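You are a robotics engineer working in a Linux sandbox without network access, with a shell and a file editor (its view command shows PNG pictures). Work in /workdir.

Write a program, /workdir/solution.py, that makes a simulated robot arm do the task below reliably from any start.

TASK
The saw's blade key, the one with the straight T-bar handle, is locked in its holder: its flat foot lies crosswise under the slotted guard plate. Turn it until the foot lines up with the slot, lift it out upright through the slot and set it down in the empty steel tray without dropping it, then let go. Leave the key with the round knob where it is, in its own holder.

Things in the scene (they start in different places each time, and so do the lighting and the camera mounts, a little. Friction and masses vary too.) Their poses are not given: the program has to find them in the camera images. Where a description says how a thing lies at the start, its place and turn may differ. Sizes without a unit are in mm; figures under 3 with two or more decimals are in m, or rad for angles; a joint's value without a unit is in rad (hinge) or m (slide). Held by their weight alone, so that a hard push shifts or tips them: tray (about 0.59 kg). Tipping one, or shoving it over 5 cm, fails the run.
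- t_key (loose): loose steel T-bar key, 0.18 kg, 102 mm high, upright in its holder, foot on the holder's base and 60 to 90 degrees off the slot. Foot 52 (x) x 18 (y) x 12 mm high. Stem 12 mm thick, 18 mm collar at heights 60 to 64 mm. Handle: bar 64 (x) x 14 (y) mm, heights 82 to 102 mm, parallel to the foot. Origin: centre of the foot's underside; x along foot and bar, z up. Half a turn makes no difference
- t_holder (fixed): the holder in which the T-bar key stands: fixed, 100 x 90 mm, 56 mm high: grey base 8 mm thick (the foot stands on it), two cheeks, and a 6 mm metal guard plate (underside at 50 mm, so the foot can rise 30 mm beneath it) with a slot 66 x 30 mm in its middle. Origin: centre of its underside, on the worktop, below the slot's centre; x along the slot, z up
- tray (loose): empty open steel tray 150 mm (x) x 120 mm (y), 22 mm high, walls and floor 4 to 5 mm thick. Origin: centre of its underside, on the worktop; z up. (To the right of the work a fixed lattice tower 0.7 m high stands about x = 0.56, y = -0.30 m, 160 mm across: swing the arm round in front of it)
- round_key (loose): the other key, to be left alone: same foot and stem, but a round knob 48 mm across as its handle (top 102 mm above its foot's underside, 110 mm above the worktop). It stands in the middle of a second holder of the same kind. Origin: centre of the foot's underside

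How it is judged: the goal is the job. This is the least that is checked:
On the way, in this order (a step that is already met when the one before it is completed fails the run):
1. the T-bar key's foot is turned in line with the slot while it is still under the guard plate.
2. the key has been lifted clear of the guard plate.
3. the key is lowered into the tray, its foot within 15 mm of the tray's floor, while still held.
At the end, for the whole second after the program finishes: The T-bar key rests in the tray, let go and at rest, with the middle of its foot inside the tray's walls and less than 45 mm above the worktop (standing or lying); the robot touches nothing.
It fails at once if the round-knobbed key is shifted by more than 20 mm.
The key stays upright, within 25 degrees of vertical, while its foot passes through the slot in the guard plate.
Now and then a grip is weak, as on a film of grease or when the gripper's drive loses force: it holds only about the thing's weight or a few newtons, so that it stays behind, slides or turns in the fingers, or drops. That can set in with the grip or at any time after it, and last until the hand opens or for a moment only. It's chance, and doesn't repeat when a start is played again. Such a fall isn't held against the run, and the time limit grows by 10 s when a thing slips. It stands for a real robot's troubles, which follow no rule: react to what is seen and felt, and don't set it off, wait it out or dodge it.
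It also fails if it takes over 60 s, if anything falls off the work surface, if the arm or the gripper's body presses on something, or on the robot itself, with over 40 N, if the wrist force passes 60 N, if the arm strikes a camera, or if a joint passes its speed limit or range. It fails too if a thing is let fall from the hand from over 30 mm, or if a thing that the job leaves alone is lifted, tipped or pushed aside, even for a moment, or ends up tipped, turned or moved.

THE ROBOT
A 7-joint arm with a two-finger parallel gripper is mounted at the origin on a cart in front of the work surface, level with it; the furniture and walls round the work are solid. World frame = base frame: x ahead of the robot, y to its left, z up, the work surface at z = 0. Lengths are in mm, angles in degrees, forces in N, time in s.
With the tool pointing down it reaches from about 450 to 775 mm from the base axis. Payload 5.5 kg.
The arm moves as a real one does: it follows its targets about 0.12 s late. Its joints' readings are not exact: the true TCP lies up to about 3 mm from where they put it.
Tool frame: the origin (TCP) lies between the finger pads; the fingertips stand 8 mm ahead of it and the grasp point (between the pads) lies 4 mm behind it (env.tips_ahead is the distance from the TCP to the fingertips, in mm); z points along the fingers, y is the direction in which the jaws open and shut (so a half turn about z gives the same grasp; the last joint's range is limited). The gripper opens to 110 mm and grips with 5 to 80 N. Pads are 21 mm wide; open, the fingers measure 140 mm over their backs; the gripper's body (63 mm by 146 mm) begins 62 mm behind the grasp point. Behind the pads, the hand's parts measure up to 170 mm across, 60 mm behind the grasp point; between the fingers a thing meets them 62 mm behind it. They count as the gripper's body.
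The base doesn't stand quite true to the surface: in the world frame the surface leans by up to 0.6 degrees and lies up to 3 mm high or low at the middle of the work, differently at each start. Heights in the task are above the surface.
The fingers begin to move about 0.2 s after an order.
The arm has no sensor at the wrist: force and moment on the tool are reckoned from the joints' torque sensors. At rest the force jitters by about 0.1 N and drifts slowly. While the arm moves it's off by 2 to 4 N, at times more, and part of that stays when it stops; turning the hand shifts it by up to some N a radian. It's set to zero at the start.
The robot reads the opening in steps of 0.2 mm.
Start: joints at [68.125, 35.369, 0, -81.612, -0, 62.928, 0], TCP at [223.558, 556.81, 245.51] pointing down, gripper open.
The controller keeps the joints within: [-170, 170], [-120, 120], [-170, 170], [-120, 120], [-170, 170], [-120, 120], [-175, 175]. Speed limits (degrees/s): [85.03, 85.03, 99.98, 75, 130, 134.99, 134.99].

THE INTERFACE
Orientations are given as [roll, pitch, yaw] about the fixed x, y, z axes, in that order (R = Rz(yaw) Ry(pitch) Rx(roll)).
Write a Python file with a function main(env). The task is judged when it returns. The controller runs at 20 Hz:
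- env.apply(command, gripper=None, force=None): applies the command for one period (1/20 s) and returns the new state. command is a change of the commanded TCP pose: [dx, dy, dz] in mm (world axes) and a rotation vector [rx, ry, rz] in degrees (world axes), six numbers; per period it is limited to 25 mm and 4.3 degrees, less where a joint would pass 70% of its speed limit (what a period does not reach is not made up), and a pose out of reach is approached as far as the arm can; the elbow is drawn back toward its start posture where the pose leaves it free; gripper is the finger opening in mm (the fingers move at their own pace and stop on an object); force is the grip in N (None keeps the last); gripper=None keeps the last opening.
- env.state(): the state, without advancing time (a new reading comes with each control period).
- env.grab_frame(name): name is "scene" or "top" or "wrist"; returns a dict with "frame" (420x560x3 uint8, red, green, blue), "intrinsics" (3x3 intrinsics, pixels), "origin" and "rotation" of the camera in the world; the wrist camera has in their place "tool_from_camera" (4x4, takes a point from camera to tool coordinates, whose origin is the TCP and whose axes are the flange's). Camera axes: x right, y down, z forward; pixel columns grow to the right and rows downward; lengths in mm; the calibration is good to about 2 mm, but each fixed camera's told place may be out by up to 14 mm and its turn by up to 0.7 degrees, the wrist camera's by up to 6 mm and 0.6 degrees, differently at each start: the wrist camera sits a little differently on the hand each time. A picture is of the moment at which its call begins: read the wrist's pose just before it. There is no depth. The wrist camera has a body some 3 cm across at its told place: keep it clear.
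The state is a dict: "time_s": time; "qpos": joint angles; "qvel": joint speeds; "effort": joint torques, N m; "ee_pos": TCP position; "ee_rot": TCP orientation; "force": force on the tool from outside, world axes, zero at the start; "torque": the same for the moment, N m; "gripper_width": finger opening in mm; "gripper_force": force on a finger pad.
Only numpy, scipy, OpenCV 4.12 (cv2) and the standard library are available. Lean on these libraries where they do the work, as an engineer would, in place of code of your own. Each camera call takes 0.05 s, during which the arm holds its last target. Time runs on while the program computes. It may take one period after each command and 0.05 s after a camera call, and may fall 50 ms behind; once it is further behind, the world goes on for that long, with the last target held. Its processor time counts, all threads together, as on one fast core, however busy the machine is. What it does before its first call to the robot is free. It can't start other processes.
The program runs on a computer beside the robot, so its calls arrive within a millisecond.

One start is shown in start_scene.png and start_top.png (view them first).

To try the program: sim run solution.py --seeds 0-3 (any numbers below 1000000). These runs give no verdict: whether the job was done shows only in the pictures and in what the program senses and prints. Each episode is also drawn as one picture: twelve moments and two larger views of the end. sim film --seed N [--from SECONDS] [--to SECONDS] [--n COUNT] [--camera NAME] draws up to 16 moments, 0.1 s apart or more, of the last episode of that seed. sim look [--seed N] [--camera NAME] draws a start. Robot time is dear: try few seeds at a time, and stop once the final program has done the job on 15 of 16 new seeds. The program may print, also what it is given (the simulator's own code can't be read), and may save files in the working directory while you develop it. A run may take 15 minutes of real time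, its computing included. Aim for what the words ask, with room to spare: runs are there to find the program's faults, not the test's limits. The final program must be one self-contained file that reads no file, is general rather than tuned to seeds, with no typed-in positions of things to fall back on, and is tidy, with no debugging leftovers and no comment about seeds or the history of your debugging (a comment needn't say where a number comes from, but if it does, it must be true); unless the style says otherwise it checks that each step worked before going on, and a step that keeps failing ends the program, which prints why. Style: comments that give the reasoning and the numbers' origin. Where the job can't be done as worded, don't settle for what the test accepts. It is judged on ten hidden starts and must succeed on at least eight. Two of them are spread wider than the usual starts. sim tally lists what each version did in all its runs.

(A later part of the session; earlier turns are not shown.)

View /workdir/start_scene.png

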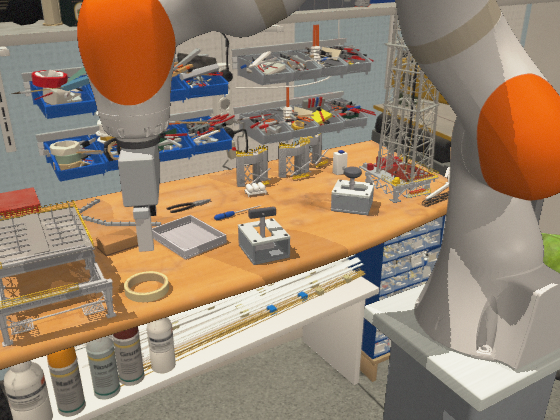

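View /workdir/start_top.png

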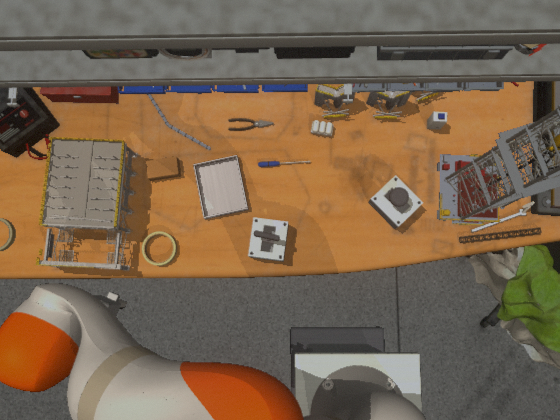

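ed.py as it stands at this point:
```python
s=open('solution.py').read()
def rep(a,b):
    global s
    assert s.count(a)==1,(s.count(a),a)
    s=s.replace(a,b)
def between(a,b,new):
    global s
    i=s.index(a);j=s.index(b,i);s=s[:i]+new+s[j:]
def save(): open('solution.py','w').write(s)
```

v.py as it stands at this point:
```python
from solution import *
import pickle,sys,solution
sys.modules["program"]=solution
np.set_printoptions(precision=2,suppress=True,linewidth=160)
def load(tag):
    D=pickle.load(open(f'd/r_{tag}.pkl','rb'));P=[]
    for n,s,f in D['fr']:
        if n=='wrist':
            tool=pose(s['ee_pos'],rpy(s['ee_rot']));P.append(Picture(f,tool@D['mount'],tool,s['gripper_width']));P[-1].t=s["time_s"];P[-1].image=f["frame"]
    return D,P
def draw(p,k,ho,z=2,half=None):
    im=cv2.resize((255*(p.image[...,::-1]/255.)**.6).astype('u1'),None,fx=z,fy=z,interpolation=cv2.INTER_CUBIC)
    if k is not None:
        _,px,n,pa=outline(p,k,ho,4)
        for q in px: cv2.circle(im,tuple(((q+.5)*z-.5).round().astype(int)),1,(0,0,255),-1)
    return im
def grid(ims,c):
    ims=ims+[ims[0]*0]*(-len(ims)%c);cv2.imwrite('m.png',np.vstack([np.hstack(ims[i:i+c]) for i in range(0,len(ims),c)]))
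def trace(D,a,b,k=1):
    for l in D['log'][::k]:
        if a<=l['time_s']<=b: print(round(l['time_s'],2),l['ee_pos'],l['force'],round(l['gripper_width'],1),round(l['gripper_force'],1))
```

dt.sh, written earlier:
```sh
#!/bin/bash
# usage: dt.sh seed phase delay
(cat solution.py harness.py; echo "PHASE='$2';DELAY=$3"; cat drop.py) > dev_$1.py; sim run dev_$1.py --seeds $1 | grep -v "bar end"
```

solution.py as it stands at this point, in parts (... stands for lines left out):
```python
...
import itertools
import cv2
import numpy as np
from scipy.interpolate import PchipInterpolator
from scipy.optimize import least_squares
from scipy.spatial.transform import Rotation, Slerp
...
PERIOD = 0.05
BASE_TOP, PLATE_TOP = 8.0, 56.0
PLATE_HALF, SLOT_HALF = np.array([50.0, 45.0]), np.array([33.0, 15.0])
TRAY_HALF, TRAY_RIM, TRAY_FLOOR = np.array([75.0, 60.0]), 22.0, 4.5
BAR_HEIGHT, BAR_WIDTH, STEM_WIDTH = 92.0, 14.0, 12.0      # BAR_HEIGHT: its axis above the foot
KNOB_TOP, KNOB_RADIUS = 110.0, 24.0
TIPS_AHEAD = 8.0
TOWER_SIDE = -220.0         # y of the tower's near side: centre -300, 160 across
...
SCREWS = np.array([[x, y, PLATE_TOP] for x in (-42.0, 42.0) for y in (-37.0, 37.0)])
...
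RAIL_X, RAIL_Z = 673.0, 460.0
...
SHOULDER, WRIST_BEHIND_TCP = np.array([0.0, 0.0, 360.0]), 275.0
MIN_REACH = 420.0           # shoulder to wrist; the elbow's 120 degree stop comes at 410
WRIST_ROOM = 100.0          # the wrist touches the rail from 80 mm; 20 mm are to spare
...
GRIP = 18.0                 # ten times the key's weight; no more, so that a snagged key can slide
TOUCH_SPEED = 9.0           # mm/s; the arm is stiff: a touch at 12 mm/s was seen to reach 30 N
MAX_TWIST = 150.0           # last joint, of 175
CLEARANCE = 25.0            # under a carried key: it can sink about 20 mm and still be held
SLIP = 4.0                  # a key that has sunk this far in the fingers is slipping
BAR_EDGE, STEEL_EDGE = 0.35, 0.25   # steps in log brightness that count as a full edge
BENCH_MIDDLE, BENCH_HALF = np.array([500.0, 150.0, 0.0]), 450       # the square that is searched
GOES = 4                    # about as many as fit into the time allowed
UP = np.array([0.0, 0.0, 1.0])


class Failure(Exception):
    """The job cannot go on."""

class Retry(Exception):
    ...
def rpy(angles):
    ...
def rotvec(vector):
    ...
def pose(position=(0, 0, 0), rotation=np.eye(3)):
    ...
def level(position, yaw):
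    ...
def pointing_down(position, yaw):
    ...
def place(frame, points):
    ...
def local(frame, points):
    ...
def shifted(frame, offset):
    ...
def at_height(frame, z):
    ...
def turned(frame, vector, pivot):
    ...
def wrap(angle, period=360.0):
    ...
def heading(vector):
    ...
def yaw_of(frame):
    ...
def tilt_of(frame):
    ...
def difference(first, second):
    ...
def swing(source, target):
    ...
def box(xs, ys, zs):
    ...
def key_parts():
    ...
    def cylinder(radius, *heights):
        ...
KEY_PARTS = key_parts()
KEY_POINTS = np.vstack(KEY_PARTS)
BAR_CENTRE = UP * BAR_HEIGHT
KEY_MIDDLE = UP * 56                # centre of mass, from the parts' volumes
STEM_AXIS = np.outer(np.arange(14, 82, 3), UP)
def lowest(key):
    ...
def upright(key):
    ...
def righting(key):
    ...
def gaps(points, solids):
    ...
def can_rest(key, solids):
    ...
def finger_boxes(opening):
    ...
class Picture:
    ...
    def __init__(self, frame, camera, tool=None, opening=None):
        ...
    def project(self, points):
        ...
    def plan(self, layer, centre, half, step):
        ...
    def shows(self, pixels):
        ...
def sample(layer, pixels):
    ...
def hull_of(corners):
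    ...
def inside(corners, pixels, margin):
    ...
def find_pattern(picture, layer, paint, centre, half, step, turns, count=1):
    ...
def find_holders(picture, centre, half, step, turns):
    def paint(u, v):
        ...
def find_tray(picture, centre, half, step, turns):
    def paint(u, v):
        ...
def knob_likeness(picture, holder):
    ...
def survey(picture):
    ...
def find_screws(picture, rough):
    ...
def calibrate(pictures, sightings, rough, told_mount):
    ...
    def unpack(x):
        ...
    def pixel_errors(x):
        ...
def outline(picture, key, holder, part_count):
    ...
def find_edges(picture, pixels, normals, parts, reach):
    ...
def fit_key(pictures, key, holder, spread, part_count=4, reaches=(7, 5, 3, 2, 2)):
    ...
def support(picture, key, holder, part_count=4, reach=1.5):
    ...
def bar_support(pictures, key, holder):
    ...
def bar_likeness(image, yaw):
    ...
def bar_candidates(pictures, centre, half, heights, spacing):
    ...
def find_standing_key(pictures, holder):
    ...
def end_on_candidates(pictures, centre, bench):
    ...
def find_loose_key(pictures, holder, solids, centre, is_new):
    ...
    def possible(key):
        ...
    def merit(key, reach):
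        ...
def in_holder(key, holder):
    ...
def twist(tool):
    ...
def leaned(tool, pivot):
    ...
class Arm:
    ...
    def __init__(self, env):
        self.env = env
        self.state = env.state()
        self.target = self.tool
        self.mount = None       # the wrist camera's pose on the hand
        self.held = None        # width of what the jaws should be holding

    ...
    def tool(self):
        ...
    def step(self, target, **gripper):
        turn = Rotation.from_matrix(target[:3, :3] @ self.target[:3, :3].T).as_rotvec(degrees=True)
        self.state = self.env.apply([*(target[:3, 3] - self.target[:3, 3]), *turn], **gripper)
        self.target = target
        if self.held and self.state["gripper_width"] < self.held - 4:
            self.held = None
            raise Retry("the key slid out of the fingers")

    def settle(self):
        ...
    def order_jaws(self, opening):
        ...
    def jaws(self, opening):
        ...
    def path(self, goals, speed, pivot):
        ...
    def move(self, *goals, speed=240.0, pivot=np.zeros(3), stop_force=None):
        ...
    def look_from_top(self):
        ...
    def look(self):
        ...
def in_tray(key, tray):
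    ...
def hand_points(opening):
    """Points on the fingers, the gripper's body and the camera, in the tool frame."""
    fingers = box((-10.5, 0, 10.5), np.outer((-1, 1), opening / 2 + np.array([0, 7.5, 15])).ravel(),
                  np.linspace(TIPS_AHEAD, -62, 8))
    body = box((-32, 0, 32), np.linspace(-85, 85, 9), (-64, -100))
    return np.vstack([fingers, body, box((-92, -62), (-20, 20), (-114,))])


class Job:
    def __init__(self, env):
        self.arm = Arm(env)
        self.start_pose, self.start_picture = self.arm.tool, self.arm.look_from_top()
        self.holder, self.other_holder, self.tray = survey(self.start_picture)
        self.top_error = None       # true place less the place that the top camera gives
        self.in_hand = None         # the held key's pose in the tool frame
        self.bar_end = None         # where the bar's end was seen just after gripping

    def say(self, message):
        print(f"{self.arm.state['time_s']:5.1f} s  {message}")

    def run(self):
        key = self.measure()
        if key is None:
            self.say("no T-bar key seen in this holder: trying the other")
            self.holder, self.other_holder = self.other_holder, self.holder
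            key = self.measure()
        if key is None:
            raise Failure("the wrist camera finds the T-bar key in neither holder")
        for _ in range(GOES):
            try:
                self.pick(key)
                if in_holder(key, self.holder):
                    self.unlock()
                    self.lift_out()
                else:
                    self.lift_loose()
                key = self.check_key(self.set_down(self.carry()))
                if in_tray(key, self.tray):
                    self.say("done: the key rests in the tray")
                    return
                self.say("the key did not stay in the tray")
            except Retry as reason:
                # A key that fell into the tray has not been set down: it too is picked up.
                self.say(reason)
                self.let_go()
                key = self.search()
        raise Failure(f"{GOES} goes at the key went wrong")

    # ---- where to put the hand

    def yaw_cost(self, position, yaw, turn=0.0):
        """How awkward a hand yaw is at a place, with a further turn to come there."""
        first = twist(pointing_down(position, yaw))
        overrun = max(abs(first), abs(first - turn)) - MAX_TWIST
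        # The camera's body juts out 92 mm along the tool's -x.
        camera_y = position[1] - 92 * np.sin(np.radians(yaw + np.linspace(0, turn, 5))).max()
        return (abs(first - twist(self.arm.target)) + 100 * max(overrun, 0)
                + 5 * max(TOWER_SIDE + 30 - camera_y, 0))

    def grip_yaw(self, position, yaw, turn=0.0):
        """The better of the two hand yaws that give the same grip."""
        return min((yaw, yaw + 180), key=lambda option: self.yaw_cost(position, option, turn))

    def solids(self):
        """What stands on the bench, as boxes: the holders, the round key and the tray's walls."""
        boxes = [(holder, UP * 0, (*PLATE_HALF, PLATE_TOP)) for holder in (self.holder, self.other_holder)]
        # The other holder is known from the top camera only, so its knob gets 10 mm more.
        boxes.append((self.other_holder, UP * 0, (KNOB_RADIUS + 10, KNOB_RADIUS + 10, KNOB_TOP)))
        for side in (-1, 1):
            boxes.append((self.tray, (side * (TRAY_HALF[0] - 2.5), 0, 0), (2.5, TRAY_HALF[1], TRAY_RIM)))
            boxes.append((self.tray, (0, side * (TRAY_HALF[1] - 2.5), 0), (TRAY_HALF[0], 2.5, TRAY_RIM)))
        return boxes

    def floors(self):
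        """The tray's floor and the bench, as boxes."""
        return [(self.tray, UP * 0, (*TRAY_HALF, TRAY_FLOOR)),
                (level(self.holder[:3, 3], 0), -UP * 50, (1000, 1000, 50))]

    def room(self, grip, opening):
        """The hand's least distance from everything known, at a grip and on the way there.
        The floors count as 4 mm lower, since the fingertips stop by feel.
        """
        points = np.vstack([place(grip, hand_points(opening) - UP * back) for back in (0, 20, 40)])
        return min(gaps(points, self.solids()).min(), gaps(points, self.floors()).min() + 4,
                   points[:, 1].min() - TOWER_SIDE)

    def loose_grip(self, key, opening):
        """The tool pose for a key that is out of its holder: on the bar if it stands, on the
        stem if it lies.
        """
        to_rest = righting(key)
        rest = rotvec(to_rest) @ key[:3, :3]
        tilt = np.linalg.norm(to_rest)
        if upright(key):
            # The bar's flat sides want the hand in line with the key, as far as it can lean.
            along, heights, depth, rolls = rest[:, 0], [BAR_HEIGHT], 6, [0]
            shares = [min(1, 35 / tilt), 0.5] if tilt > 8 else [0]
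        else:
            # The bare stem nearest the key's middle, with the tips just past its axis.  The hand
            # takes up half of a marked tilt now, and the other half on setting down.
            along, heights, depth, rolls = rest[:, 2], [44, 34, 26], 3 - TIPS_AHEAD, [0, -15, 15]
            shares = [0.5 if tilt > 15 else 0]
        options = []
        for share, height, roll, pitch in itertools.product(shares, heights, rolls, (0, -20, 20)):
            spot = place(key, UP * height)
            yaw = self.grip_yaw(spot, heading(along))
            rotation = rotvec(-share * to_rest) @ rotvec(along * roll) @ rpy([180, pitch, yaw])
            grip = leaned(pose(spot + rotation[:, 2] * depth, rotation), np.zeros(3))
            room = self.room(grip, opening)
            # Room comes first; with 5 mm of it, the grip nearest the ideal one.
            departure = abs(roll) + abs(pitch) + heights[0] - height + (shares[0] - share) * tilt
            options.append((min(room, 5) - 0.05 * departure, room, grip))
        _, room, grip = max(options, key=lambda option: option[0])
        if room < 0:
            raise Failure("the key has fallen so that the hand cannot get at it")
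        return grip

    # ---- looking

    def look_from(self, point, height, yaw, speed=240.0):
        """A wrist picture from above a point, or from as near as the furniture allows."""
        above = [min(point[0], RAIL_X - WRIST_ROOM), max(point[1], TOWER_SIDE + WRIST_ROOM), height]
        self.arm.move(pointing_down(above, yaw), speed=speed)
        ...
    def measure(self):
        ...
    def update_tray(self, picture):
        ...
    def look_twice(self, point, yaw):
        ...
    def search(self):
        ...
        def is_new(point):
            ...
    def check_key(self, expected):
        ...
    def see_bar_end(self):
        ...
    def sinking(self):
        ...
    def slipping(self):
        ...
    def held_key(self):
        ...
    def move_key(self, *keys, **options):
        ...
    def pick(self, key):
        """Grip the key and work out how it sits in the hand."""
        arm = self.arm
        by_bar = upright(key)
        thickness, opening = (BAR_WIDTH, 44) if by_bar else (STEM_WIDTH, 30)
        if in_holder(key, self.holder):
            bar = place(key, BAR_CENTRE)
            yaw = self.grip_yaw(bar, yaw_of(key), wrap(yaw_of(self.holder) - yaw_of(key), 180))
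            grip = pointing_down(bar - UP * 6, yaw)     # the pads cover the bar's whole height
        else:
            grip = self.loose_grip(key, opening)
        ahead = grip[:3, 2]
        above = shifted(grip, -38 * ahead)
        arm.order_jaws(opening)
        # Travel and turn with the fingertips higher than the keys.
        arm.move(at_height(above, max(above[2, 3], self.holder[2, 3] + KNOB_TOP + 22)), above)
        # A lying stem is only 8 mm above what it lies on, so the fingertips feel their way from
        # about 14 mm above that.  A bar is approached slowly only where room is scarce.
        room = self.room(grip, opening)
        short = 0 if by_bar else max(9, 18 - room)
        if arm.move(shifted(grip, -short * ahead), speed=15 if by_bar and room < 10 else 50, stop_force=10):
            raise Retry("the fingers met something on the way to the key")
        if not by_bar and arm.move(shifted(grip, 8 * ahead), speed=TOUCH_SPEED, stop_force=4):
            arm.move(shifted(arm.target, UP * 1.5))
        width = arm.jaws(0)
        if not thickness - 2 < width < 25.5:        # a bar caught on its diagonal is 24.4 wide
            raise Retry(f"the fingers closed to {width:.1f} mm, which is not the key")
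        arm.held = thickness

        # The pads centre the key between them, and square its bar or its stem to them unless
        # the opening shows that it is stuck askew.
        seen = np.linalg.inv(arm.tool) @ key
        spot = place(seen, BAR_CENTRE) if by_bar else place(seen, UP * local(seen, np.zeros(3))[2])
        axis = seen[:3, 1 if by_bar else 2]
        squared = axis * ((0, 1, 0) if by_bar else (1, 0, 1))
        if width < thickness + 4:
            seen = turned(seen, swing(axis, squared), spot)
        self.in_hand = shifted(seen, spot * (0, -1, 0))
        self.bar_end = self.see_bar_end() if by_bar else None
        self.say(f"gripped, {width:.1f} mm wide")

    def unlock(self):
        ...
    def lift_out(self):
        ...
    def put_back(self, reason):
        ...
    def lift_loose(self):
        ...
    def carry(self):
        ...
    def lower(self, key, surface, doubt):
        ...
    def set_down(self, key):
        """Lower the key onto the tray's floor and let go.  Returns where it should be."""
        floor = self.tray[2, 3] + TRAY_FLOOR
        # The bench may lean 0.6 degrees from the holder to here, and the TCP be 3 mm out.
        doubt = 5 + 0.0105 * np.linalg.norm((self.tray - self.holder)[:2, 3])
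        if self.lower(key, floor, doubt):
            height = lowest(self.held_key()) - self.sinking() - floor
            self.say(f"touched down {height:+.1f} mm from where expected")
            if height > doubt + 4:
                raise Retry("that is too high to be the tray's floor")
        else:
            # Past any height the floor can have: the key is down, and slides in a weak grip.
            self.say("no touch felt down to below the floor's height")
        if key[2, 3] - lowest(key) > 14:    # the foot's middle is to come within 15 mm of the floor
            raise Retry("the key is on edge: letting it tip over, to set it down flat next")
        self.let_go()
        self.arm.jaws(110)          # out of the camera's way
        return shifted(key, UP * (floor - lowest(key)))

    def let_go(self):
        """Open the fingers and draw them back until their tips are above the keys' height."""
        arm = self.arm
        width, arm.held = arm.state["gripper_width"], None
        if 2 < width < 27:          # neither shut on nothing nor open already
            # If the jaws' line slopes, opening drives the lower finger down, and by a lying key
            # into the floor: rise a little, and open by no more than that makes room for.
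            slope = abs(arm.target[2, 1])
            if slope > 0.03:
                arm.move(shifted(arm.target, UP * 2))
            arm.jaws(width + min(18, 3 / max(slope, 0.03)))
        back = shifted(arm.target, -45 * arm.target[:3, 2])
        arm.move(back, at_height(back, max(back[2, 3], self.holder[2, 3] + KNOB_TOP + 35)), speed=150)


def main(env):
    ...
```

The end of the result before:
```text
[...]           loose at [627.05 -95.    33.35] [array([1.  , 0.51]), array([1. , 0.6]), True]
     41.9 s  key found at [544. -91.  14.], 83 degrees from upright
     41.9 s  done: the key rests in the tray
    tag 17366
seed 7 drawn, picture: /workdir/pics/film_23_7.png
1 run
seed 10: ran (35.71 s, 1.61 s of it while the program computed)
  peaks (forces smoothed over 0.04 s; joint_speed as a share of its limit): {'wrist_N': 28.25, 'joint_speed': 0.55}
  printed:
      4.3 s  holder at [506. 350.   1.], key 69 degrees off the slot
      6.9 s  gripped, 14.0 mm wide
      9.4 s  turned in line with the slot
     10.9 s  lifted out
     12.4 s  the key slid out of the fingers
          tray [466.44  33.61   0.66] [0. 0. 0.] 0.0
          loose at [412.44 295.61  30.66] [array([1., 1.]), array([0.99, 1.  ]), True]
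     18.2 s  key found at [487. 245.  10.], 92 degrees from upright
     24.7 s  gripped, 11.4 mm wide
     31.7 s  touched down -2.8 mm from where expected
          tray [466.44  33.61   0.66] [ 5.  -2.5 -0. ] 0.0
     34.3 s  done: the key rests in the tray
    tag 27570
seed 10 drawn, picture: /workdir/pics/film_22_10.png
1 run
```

```bash
cd /workdir; python3 - <<'E'
from ed import *
rep('''        # The bench may lean 0.6 degrees from the holder to here, and the TCP be 3 mm out.
        doubt = 5 +''','''        # The TCP may be 3 mm out at the holder and again here, and the bench lean 0.6 degrees.
        doubt = 6 +''')
save()
E
./dt.sh 4 carry 19; ./dt.sh 4 carry 21
```

```text
seed 4: ran (20.76 s, 1.16 s of it while the program computed)
  peaks (forces smoothed over 0.04 s; joint_speed as a share of its limit): {'wrist_N': 5.48, 'joint_speed': 0.53}
  printed:
      4.6 s  holder at [577. -17.   0.], key 40 degrees off the slot
      7.1 s  gripped, 13.8 mm wide
      9.2 s  turned in line with the slot
     10.8 s  lifted out
     12.2 s  the key slid out of the fingers
          tray [553.26 278.97   0.07] [0. 0. 0.] 0.0
          loose at [601.26 131.97  30.07] [array([0.9, 0.8]), array([0.87, 0.83]), True]
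     19.1 s  key found at [576.  69.   5.], 48 degrees from upright
    stopped: the key has fallen so that the hand cannot get at it
    tag 35928
seed 4 drawn, picture: /workdir/pics/film_24_4.png
1 run
seed 4: ran (20.91 s, 1.06 s of it while the program computed)
  peaks (forces smoothed over 0.04 s; joint_speed as a share of its limit): {'wrist_N': 5.48, 'joint_speed': 0.53}
  printed:
      4.4 s  holder at [577. -17.   0.], key 40 degrees off the slot
      7.0 s  gripped, 13.8 mm wide
      9.1 s  turned in line with the slot
     10.7 s  lifted out
     12.2 s  the key slid out of the fingers
          tray [553.25 278.95   0.08] [0. 0. 0.] 0.0
          loose at [697.25  20.95  30.08] [array([0.98, 0.99]), array([1.  , 0.99]), True]
     19.2 s  key found at [616.  43.   7.], 90 degrees from upright
    stopped: the key has fallen so that the hand cannot get at it
    tag 35928
seed 4 drawn, picture: /workdir/pics/film_25_4.png
1 run
```

```bash
cd /workdir; cat > t5.py <<'E'
from v import *
ims=[]
for t,c in(('35928_carry19',(601,132,30)),('35928_carry21',(697,21,30))):
    D,P=load(t);j=Job.__new__(Job);j.holder,j.other_holder,j.tray=D['holder'],D['other_holder'],D['tray']
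    class A: target=P[-1].tool
    j.arm=A;c=np.array(c,float)
    k=find_loose_key(P[-2:],j.holder,j.solids()+j.floors(),c,lambda p:np.linalg.norm((p-c)[:2])<45)
    ims+=[draw(p,k,D['holder'],1) for p in P[-2:]]
    R=[];o=j.room
    j.room=lambda g,op:(R.append(o(g,op)),R[-1])[1]
    try: g=j.loose_grip(k,44 if upright(k) else 30);print(g)
    except Failure as e: print(e)
    print(np.array(R))
grid(ims,2)
E
python3 t5.py
```

View /workdir/m.png

```text
the key has fallen so that the hand cannot get at it
[-1.65 -5.55 -1.99 -1.24 -4.42 -4.36]
the key has fallen so that the hand cannot get at it
[ -0.31  -0.65  -1.77  -0.12   0.75  -3.41  -8.62  -3.41 -19.41  -1.26  -1.11  -2.71  -0.99  -0.21  -3.31 -11.68  -6.76 -18.92  -2.01  -1.96  -3.47  -1.74
  -0.97  -3.23 -11.6   -9.65 -18.17]
```

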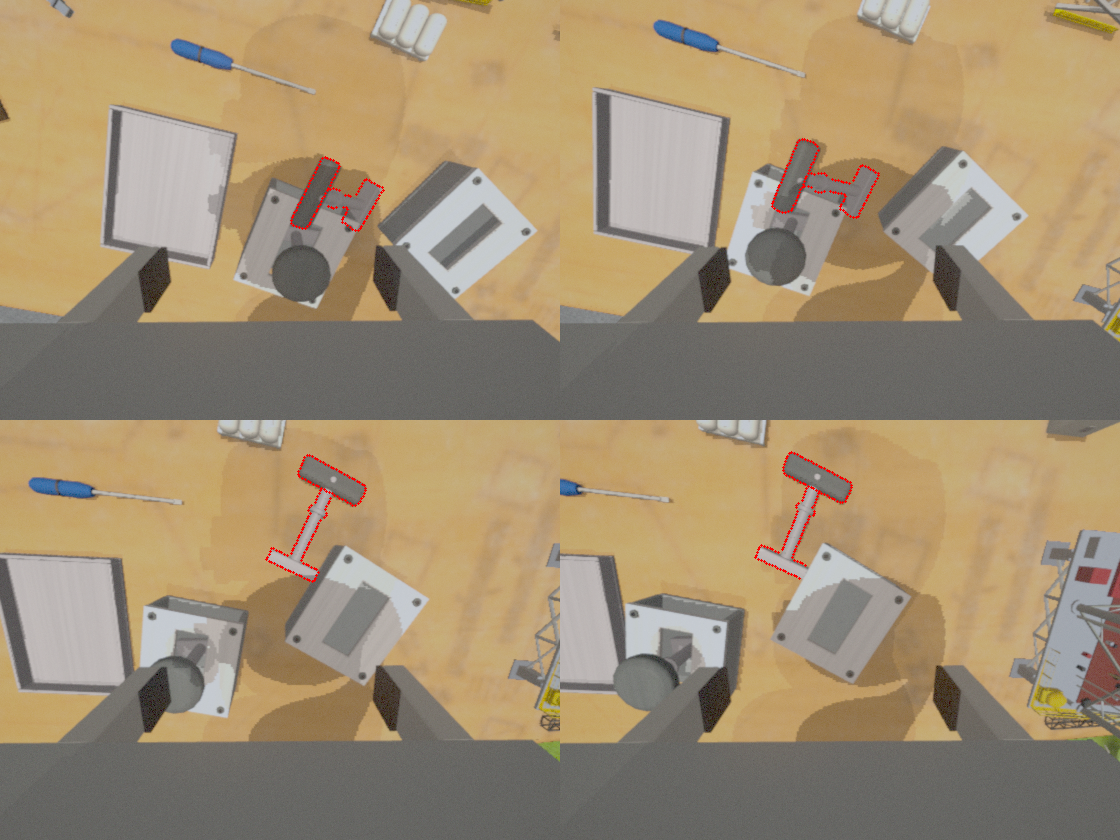

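```bash
cd /workdir; python3 - <<'E'
from ed import *
between("    def loose_grip(self","    # ---- looking",'''    def loose_grip(self, key):
        """Tool pose and jaw opening for a key that is out of its holder: on the bar if it
        stands, on the stem if it lies.  In each list of choices the first is the ideal one.
        """
        to_rest = righting(key)
        rest = rotvec(to_rest) @ key[:3, :3]
        tilt = np.linalg.norm(to_rest)
        if upright(key):
            # The bar's flat sides want the hand in line with the key, as far as it can lean.
            along, spots = rest[:, 0], box((0, -18, 18), [0], [BAR_HEIGHT])
            depths, openings, rolls = [6, -2], [44, 30], [0]
            shares = [min(1, 35 / tilt), 0.5] if tilt > 8 else [0]
        else:
            # The bare stem nearest the key's middle, with the tips just past its axis.  The hand
            # takes up half of a marked tilt now, and the other half on setting down.
            along, spots = rest[:, 2], box([0], [0], (44, 34, 26))
            depths, openings, rolls = [3 - TIPS_AHEAD], [30, 20], [0, -15, 15]
            shares = [0.5 if tilt > 15 else 0]
        yaw = self.grip_yaw(key[:3, 3], heading(along))
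        options = []
        for spot, depth, opening, share, roll, pitch in itertools.product(
                spots, depths, openings, shares, rolls, (0, -20, 20)):
            rotation = rotvec(-share * to_rest) @ rotvec(along * roll) @ rpy([180, pitch, yaw])
            grip = leaned(pose(place(key, spot) + rotation[:, 2] * depth, rotation), np.zeros(3))
            room = self.room(grip, opening)
            departure = (np.linalg.norm(spot - spots[0]) + depths[0] - depth + openings[0] - opening
                         + (shares[0] - share) * tilt + abs(roll) + abs(pitch))
            if room >= 0:
                # Room comes first; with 5 mm of it, the grip nearest the ideal one.
                options.append((min(room, 5) - 0.05 * departure, grip, opening))
        if not options:
            raise Failure("the key has fallen so that the hand cannot get at it")
        return max(options, key=lambda option: option[0])[1:]

''')
rep('''        thickness, opening = (BAR_WIDTH, 44) if by_bar else (STEM_WIDTH, 30)
''','''        thickness = BAR_WIDTH if by_bar else STEM_WIDTH
''')
rep('''            grip = pointing_down(bar - UP * 6, yaw)     # the pads cover the bar's whole height
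''','''            # The pads cover the bar's whole height, with 15 mm to spare on each side of it.
            grip, opening = pointing_down(bar - UP * 6, yaw), 44
''')
rep("grip = self.loose_grip(key, opening)","grip, opening = self.loose_grip(key)")
rep('''        if 2 < width < 27:          # neither shut on nothing nor open already
''','''        if arm.jaws_ordered == 0 and width > 2:         # shut on something
''')
rep('''        self.held = None        # width''','''        self.jaws_ordered = None
        self.held = None        # width''')
rep('''        self.held = None
        self.step(self.target, gripper=opening''','''        self.jaws_ordered, self.held = opening, None
        self.step(self.target, gripper=opening''')
save()
E
sed -i 's/j.loose_grip(k,44 if upright(k) else 30);print(g)/j.loose_grip(k);print(g,o(*g))/; s/print(np.array(R))/print(max(R))/' t5.py; python3 t5.py; ./dt.sh 4 carry 19; ./dt.sh 4 carry 21
```

```text
(array([[ -0.98,   0.18,  -0.13, 608.13],
       [  0.22,   0.8 ,  -0.56, 128.73],
       [  0.  ,  -0.57,  -0.82,  60.93],
       [  0.  ,   0.  ,   0.  ,   1.  ]]), 44) 13.081418747386216
17.70878680181029
(array([[ -0.92,   0.4 ,   0.  , 655.98],
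       [  0.4 ,   0.92,   0.  ,  25.82],
       [  0.  ,   0.  ,  -1.  ,  11.63],
       [  0.  ,   0.  ,   0.  ,   1.  ]]), 20) 4.663594393821448
4.663594393821448
seed 4: ran (48.36 s, 1.56 s of it while the program computed)
  peaks (forces smoothed over 0.04 s; joint_speed as a share of its limit): {'wrist_N': 17.12, 'joint_speed': 0.53}
  printed:
      4.7 s  holder at [577. -17.   0.], key 40 degrees off the slot
      7.4 s  gripped, 13.8 mm wide
     10.9 s  the grip is weak: the key is not following the hand
          tray [553.25 279.04   0.1 ] [0. 0. 0.] 0.0
     13.9 s  the key stands in its holder
     16.6 s  gripped, 13.8 mm wide
     18.0 s  the grip is weak: the key is not following the hand
          tray [553.25 279.04   0.1 ] [0. 0. 0.] 0.0
     20.9 s  the key stands in its holder
     23.6 s  gripped, 13.8 mm wide
     24.6 s  turned in line with the slot
     26.2 s  lifted out
     27.6 s  the key slid out of the fingers
          tray [553.25 279.04   0.1 ] [0. 0. 0.] 0.0
          loose at [592.25  33.04  30.1 ] [array([0.87, 0.85]), array([0.96, 0.83]), True]
     34.7 s  key found at [569.  63.   3.], 17 degrees from upright
     38.0 s  gripped, 14.0 mm wide
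     44.8 s  touched down +0.6 mm from where expected
          tray [553.25 279.04   0.1 ] [-5.   2.5  0. ] 0.0
     46.9 s  done: the key rests in the tray
    tag 35928
seed 4 drawn, picture: /workdir/pics/film_26_4.png
1 run
seed 4: ran (36.72 s, 1.07 s of it while the program computed)
  peaks (forces smoothed over 0.04 s; joint_speed as a share of its limit): {'wrist_N': 15.54, 'joint_speed': 0.66}
  printed:
      4.4 s  holder at [577. -17.   0.], key 40 degrees off the slot
      7.1 s  gripped, 13.8 mm wide
      9.2 s  turned in line with the slot
     10.8 s  lifted out
     12.3 s  the key slid out of the fingers
          tray [553.22 278.96   0.09] [0. 0. 0.] 0.0
          loose at [703.22  29.96  30.09] [array([0.99, 0.99]), array([1., 1.]), True]
     19.3 s  key found at [620.  50.  12.], 94 degrees from upright
     25.1 s  gripped, 11.4 mm wide
     32.8 s  touched down -0.6 mm from where expected
          tray [553.22 278.96   0.09] [-5.  0.  0.] 0.0
     35.4 s  done: the key rests in the tray
    tag 35928
seed 4 drawn, picture: /workdir/pics/film_27_4.png
1 run
```

```bash
cd /workdir; python3 - <<'E'
from v import *
D,P=load('35928_carry19');print([round(p.t,1) for p in P])
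trace(D,7,11,6);print();trace(D,16.3,18.4,3)
grid([draw(p,None,D['holder'],2)[340:640,420:640] for p in P[2:14]],6)
E
```

View /workdir/m.png

```text
[3.5, 4.7, 7.4, 9.5, 9.5, 13.1, 13.9, 16.6, 17.6, 17.6, 20.1, 20.9, 23.6, 24.6, 26.2, 33.8, 34.7, 38.0, 41.2, 44.8, 46.9]
7.29 [589.25 -23.2   94.16] [2.53 3.18 0.97] 13.8 18.0
7.64 [589.1  -23.18  95.74] [ 1.49  3.77 -3.46] 13.8 18.0
7.94 [583.58 -20.3  103.88] [ 1.62  4.9  -2.51] 13.8 18.0
8.24 [577.2  -17.03 104.  ] [ 2.42  5.44 -2.44] 13.8 18.0
8.54 [577.15 -16.96 103.96] [ 3.68  5.48 -2.27] 13.8 18.0
8.84 [577.2  -16.95 104.01] [ 2.77  3.69 -2.68] 14.0 18.0
9.14 [577.22 -16.98 104.04] [ 3.38  4.91 -1.55] 14.0 18.0
9.44 [577.28 -16.97 104.1 ] [ 2.45  5.05 -1.71] 14.0 18.0
9.84 [577.29 -16.98 103.67] [ 2.9   4.92 -1.49] 14.0 18.0
10.14 [577.27 -16.98 102.61] [ 2.82  5.46 -1.85] 14.0 18.0
10.44 [577.28 -16.99 102.2 ] [ 2.01  5.09 -1.27] 14.0 18.0
10.74 [577.27 -16.98  99.75] [ 1.64  6.03 -1.95] 14.0 18.0

16.39 [577.72 -16.76  94.45] [1.9  5.81 0.39] 34.8 0.0
16.54 [577.72 -16.75  94.44] [1.92 5.89 0.21] 13.8 18.0
16.74 [577.65 -16.78  94.51] [ 1.93  6.03 -2.35] 13.8 18.0
16.89 [577.57 -16.77  97.89] [ 0.86  5.24 -3.51] 14.0 18.0
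17.04 [577.71 -16.8  103.38] [ 1.55  6.29 -1.91] 14.0 18.0
17.19 [577.42 -16.97 104.15] [ 1.33  5.98 -2.2 ] 13.8 18.0
17.34 [577.35 -17.04 104.19] [ 1.38  6.15 -2.39] 13.8 18.0
17.49 [577.34 -17.01 104.2 ] [ 1.97  6.26 -2.44] 13.8 18.0
17.74 [577.34 -17.01 104.19] [ 1.98  6.17 -2.35] 13.8 18.0
17.89 [577.42 -17.   104.12] [1.54 6.68 2.38] 13.8 18.0
18.04 [577.41 -17.01 104.03] [ 1.95  5.99 -2.14] 13.8 18.0
18.19 [577.43 -17.   104.12] [ 2.09  6.02 -2.09] 13.8 18.0
18.34 [577.5 -17.  104.2] [2.27 5.84 0.07] 30.7 0.0
```

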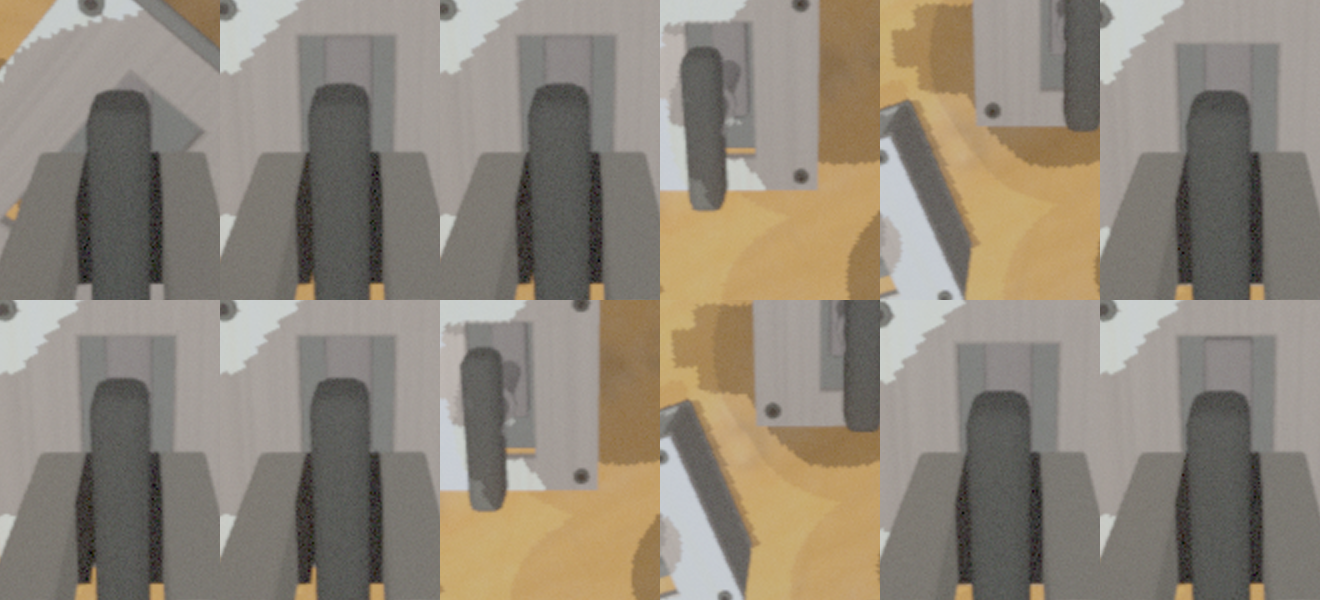

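```bash
cd /workdir; python3 - <<'E'
from ed import *
rep("GOES = 4                    # about as many as fit into the time allowed","GOES = 6                    # a new grip in the holder takes about 9 s: more would not fit the time")
save()
E
awk 'length>110{print FILENAME": "FNR": "length}' solution.py; python3 -m pyflakes solution.py 2>&1 | head; md5sum solution.py; sim run solution.py --seeds 100-103
```

```text
solution.py: 434: 111
solution.py: 485: 111
solution.py: 520: 114
575a4d4f7725c12eea34310200c7ca74  solution.py
seed 100: ran (19.24 s, 0.94 s of it while the program computed)
  peaks (forces smoothed over 0.04 s; joint_speed as a share of its limit): {'wrist_N': 4.77, 'joint_speed': 0.55}
  printed:
      4.0 s  holder at [506. 323.   1.], key -61 degrees off the slot
      6.7 s  gripped, 14.0 mm wide
      9.0 s  turned in line with the slot
     10.6 s  lifted out
     15.7 s  touched down -0.4 mm from where expected
     17.8 s  done: the key rests in the tray
seed 101: ran (20.68 s, 0.68 s of it while the program computed)
  peaks (forces smoothed over 0.04 s; joint_speed as a share of its limit): {'wrist_N': 19.27, 'joint_speed': 0.56}
  printed:
      3.7 s  holder at [447. 462.   0.], key 83 degrees off the slot
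      6.3 s  gripped, 14.0 mm wide
      8.9 s  turned in line with the slot
     10.5 s  lifted out
     17.2 s  touched down +1.5 mm from where expected
     19.3 s  done: the key rests in the tray
seed 102: ran (28.19 s, 0.84 s of it while the program computed)
  peaks (forces smoothed over 0.04 s; joint_speed as a share of its limit): {'wrist_N': 13.21, 'joint_speed': 0.5}
  printed:
      4.1 s  holder at [434. 163.  -3.], key 53 degrees off the slot
      6.7 s  gripped, 14.0 mm wide
     11.1 s  the grip is weak: the key is not following the hand
     14.1 s  the key stands in its holder
     16.8 s  gripped, 14.0 mm wide
     17.8 s  turned in line with the slot
     19.4 s  lifted out
     24.7 s  touched down -2.7 mm from where expected
     26.8 s  done: the key rests in the tray
seed 103: ran (18.31 s, 0.66 s of it while the program computed)
  peaks (forces smoothed over 0.04 s; joint_speed as a share of its limit): {'wrist_N': 26.94, 'joint_speed': 0.53}
  printed:
      3.8 s  holder at [448. 264.  -1.], key 75 degrees off the slot
      6.5 s  gripped, 14.0 mm wide
      9.0 s  turned in line with the slot
     10.6 s  lifted out
     14.8 s  touched down -0.1 mm from where expected
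     17.0 s  done: the key rests in the tray
seed 100 drawn, picture: /workdir/pics/film_31_100.png
seed 101 drawn, picture: /workdir/pics/film_31_101.png
seed 102 drawn, picture: /workdir/pics/film_31_102.png
seed 103 drawn, picture: /workdir/pics/film_31_103.png
4 run
```

```bash
cd /workdir; sim run solution.py --seeds 104-109
```

```text
seed 104: ran (20.35 s, 0.95 s of it while the program computed)
  peaks (forces smoothed over 0.04 s; joint_speed as a share of its limit): {'wrist_N': 19.8, 'joint_speed': 0.54}
  printed:
      5.1 s  holder at [515. -96.   0.], key 76 degrees off the slot
      7.8 s  gripped, 14.0 mm wide
     10.3 s  turned in line with the slot
     11.8 s  lifted out
     16.9 s  touched down +0.8 mm from where expected
     19.0 s  done: the key rests in the tray
seed 105: ran (19.28 s, 0.83 s of it while the program computed)
  peaks (forces smoothed over 0.04 s; joint_speed as a share of its limit): {'wrist_N': 11.45, 'joint_speed': 0.67}
  printed:
      4.3 s  holder at [459. 183.   3.], key -81 degrees off the slot
      6.9 s  gripped, 14.0 mm wide
      9.6 s  turned in line with the slot
     11.2 s  lifted out
     15.8 s  touched down +0.0 mm from where expected
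     17.9 s  done: the key rests in the tray
seed 106: ran (19.23 s, 1.38 s of it while the program computed)
  peaks (forces smoothed over 0.04 s; joint_speed as a share of its limit): {'wrist_N': 29.6, 'joint_speed': 0.54}
  printed:
      4.4 s  holder at [535. 322.   2.], key -52 degrees off the slot
      7.0 s  gripped, 14.0 mm wide
      9.2 s  turned in line with the slot
     10.8 s  lifted out
     15.7 s  touched down -2.4 mm from where expected
     17.9 s  done: the key rests in the tray
seed 107: ran (21.54 s, 0.99 s of it while the program computed)
  peaks (forces smoothed over 0.04 s; joint_speed as a share of its limit): {'wrist_N': 28.47, 'joint_speed': 0.58}
  printed:
      4.3 s  holder at [590. 378.  -1.], key 77 degrees off the slot
      6.9 s  gripped, 14.0 mm wide
      9.5 s  turned in line with the slot
     11.0 s  lifted out
     18.0 s  touched down +0.7 mm from where expected
     20.2 s  done: the key rests in the tray
seed 108: ran (20.63 s, 0.93 s of it while the program computed)
  peaks (forces smoothed over 0.04 s; joint_speed as a share of its limit): {'wrist_N': 13.01, 'joint_speed': 0.57}
  printed:
      4.4 s  holder at [606. 259.   1.], key 73 degrees off the slot
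      7.1 s  gripped, 13.8 mm wide
      9.7 s  turned in line with the slot
     11.3 s  lifted out
     17.1 s  touched down -3.2 mm from where expected
     19.2 s  done: the key rests in the tray
seed 109: ran (18.56 s, 0.61 s of it while the program computed)
  peaks (forces smoothed over 0.04 s; joint_speed as a share of its limit): {'wrist_N': 29.33, 'joint_speed': 0.55}
  printed:
      3.6 s  holder at [436. 407.   1.], key 68 degrees off the slot
      6.1 s  gripped, 14.0 mm wide
      8.6 s  turned in line with the slot
     10.2 s  lifted out
     15.1 s  touched down +1.3 mm from where expected
     17.2 s  done: the key rests in the tray
seed 104 drawn, picture: /workdir/pics/film_37_104.png
seed 105 drawn, picture: /workdir/pics/film_37_105.png
seed 106 drawn, picture: /workdir/pics/film_37_106.png
seed 107 drawn, picture: /workdir/pics/film_37_107.png
seed 108 drawn, picture: /workdir/pics/film_37_108.png
seed 109 drawn, picture: /workdir/pics/film_37_109.png
6 run
```

```bash
cd /workdir; sim run solution.py --seeds 110-115; python3 - <<'E'
import cv2,glob,numpy as np
ims=[]
for s in range(100,116):
    im=cv2.imread(sorted(glob.glob(f'pics/film_*_{s}.png'))[-1])[675:]
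    im=cv2.resize(np.hstack([im[30:390,110:490],im[100:340,700:1120][np.linspace(0,239,360).astype(int)][:, :]]) ,(560,252),interpolation=cv2.INTER_AREA)
    cv2.putText(im,str(s),(4,18),0,.6,(0,255,255),2);ims.append(im)
ims+=[ims[0]*0]*2
cv2.imwrite('m.png',np.vstack([np.hstack(ims[i:i+3]) for i in range(0,18,3)]))
E
```

View /workdir/m.png

```text
seed 110: ran (28.69 s, 1.24 s of it while the program computed)
  peaks (forces smoothed over 0.04 s; joint_speed as a share of its limit): {'wrist_N': 13.72, 'joint_speed': 0.57}
  printed:
      4.4 s  holder at [530. 419.   3.], key 86 degrees off the slot
      6.9 s  gripped, 14.0 mm wide
     11.8 s  the grip is weak: the key is not following the hand
     14.7 s  the key stands in its holder
     17.4 s  gripped, 14.0 mm wide
     18.4 s  turned in line with the slot
     20.0 s  lifted out
     25.1 s  touched down -1.1 mm from where expected
     27.3 s  done: the key rests in the tray
seed 111: ran (20.07 s, 1.17 s of it while the program computed)
  peaks (forces smoothed over 0.04 s; joint_speed as a share of its limit): {'wrist_N': 32.82, 'joint_speed': 0.55}
  printed:
      4.7 s  holder at [572. 273.   2.], key -84 degrees off the slot
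      7.4 s  gripped, 14.0 mm wide
     10.0 s  turned in line with the slot
     11.6 s  lifted out
     16.5 s  touched down +0.4 mm from where expected
     18.7 s  done: the key rests in the tray
seed 112: ran (20.26 s, 0.96 s of it while the program computed)
  peaks (forces smoothed over 0.04 s; joint_speed as a share of its limit): {'wrist_N': 14.18, 'joint_speed': 0.59}
  printed:
      4.8 s  holder at [478.   6.   0.], key -74 degrees off the slot
      7.5 s  gripped, 14.0 mm wide
     10.0 s  turned in line with the slot
     11.5 s  lifted out
     16.7 s  touched down -0.3 mm from where expected
     18.9 s  done: the key rests in the tray
seed 113: ran (19.2 s, 0.75 s of it while the program computed)
  peaks (forces smoothed over 0.04 s; joint_speed as a share of its limit): {'wrist_N': 27.13, 'joint_speed': 0.51}
  printed:
      4.0 s  holder at [442. 214.   2.], key -71 degrees off the slot
      6.6 s  gripped, 14.0 mm wide
      9.1 s  turned in line with the slot
     10.6 s  lifted out
     15.7 s  touched down -1.6 mm from where expected
     17.9 s  done: the key rests in the tray
seed 114: ran (20.71 s, 1.21 s of it while the program computed)
  peaks (forces smoothed over 0.04 s; joint_speed as a share of its limit): {'wrist_N': 13.61, 'joint_speed': 0.53}
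  printed:
      5.0 s  holder at [482.  75.  -1.], key 85 degrees off the slot
      7.7 s  gripped, 14.0 mm wide
     10.4 s  turned in line with the slot
     12.0 s  lifted out
     17.2 s  touched down -1.9 mm from where expected
     19.4 s  done: the key rests in the tray
seed 115: ran (19.85 s, 1.05 s of it while the program computed)
  peaks (forces smoothed over 0.04 s; joint_speed as a share of its limit): {'wrist_N': 34.19, 'joint_speed': 0.53}
  printed:
      5.0 s  holder at [548.  74.  -3.], key -83 degrees off the slot
      7.6 s  gripped, 13.8 mm wide
     10.2 s  turned in line with the slot
     11.8 s  lifted out
     16.3 s  touched down -0.4 mm from where expected
     18.4 s  done: the key rests in the tray
seed 110 drawn, picture: /workdir/pics/film_43_110.png
seed 111 drawn, picture: /workdir/pics/film_43_111.png
seed 112 drawn, picture: /workdir/pics/film_43_112.png
seed 113 drawn, picture: /workdir/pics/film_43_113.png
seed 114 drawn, picture: /workdir/pics/film_43_114.png
seed 115 drawn, picture: /workdir/pics/film_43_115.png
6 run
```

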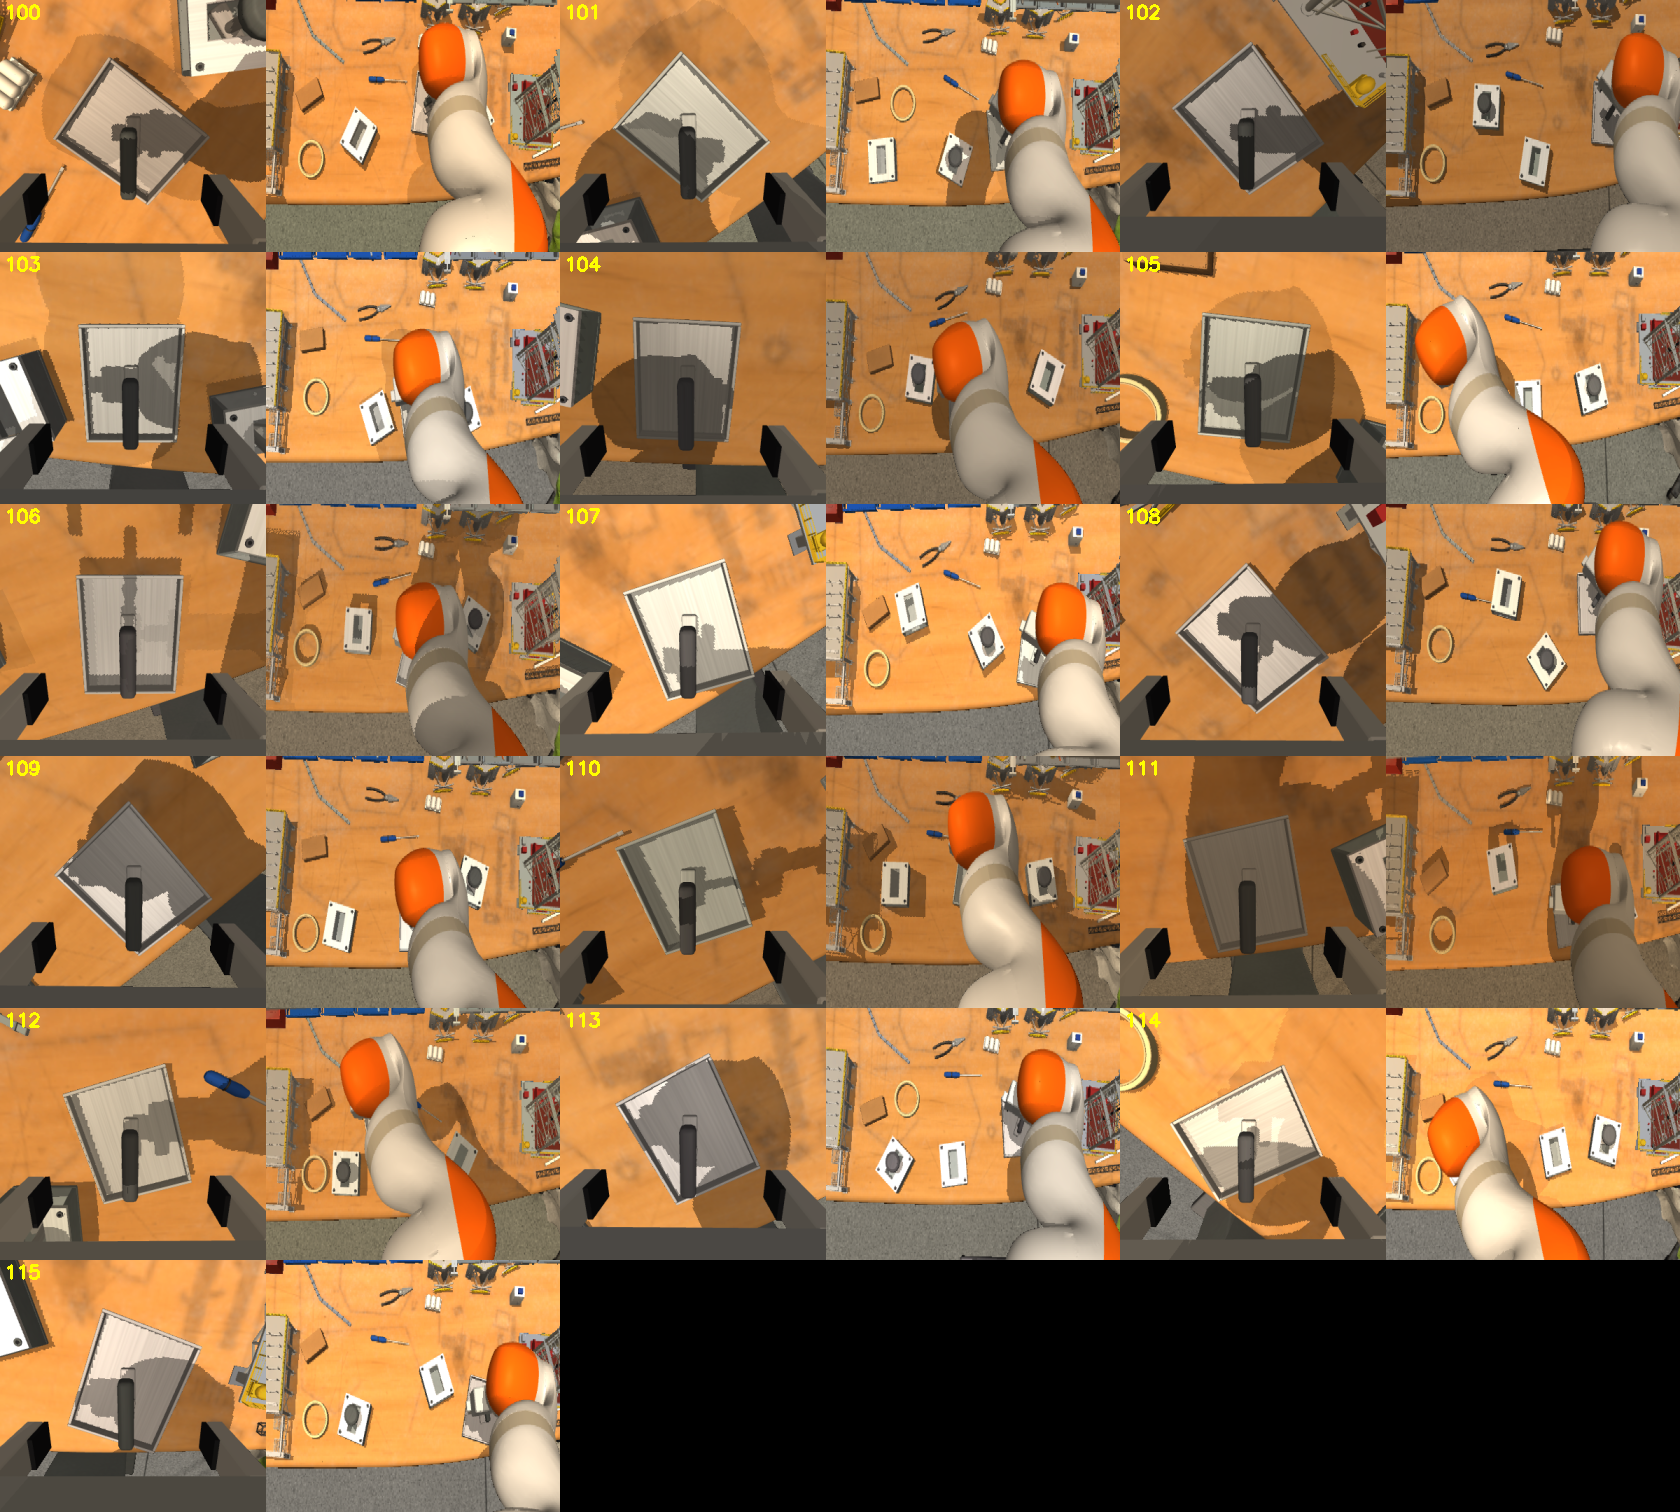

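```bash
cd /workdir; md5sum solution.py; grep -n -i "seed\|pickle\|open(\|debug" solution.py; sim tally | tail -40
```

```text
575a4d4f7725c12eea34310200c7ca74  solution.py
versions 1-12: 16 runs
version 13, dev_4.py: 1 runs, on seeds 4; peak wrist force 24 N, highest fall 52 mm, largest shift of a thing to be left alone 0 mm
version 14, dev_5.py: 1 runs, on seeds 5; peak wrist force 18 N, highest fall 35 mm, largest shift of a thing to be left alone 0 mm
version 15, dev_8.py: 1 runs, on seeds 8; peak wrist force 18 N, highest fall 10 mm, largest shift of a thing to be left alone 0 mm
version 16, dev_9.py: 1 runs, on seeds 9; peak wrist force 12 N, highest fall 103 mm, largest shift of a thing to be left alone 0 mm
version 17, dev_7.py: 1 runs, on seeds 7; peak wrist force 25 N, highest fall 103 mm, largest shift of a thing to be left alone 0 mm
version 18, dev_10.py: 1 runs, on seeds 10; peak wrist force 28 N, highest fall 116 mm, largest shift of a thing to be left alone 6 mm
version 19, dev_7.py: 1 runs, on seeds 7; peak wrist force 26 N, highest fall 115 mm, largest shift of a thing to be left alone 0 mm
version 20, dev_4.py: 1 runs, on seeds 4; peak wrist force 6 N, highest fall 114 mm, largest shift of a thing to be left alone 0 mm
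version 21, dev_4.py: 1 runs, on seeds 4; peak wrist force 6 N, highest fall 60 mm, largest shift of a thing to be left alone 0 mm
version 22, dev_4.py: 1 runs, on seeds 4; peak wrist force 17 N, highest fall 103 mm, largest shift of a thing to be left alone 0 mm
version 23, dev_4.py: 1 runs, on seeds 4; peak wrist force 16 N, highest fall 52 mm, largest shift of a thing to be left alone 0 mm
version 24, solution.py as it stands: 16 runs, on seeds 100-115; peak wrist force 34 N, highest fall 0 mm, largest shift of a thing to be left alone 0 mm
```

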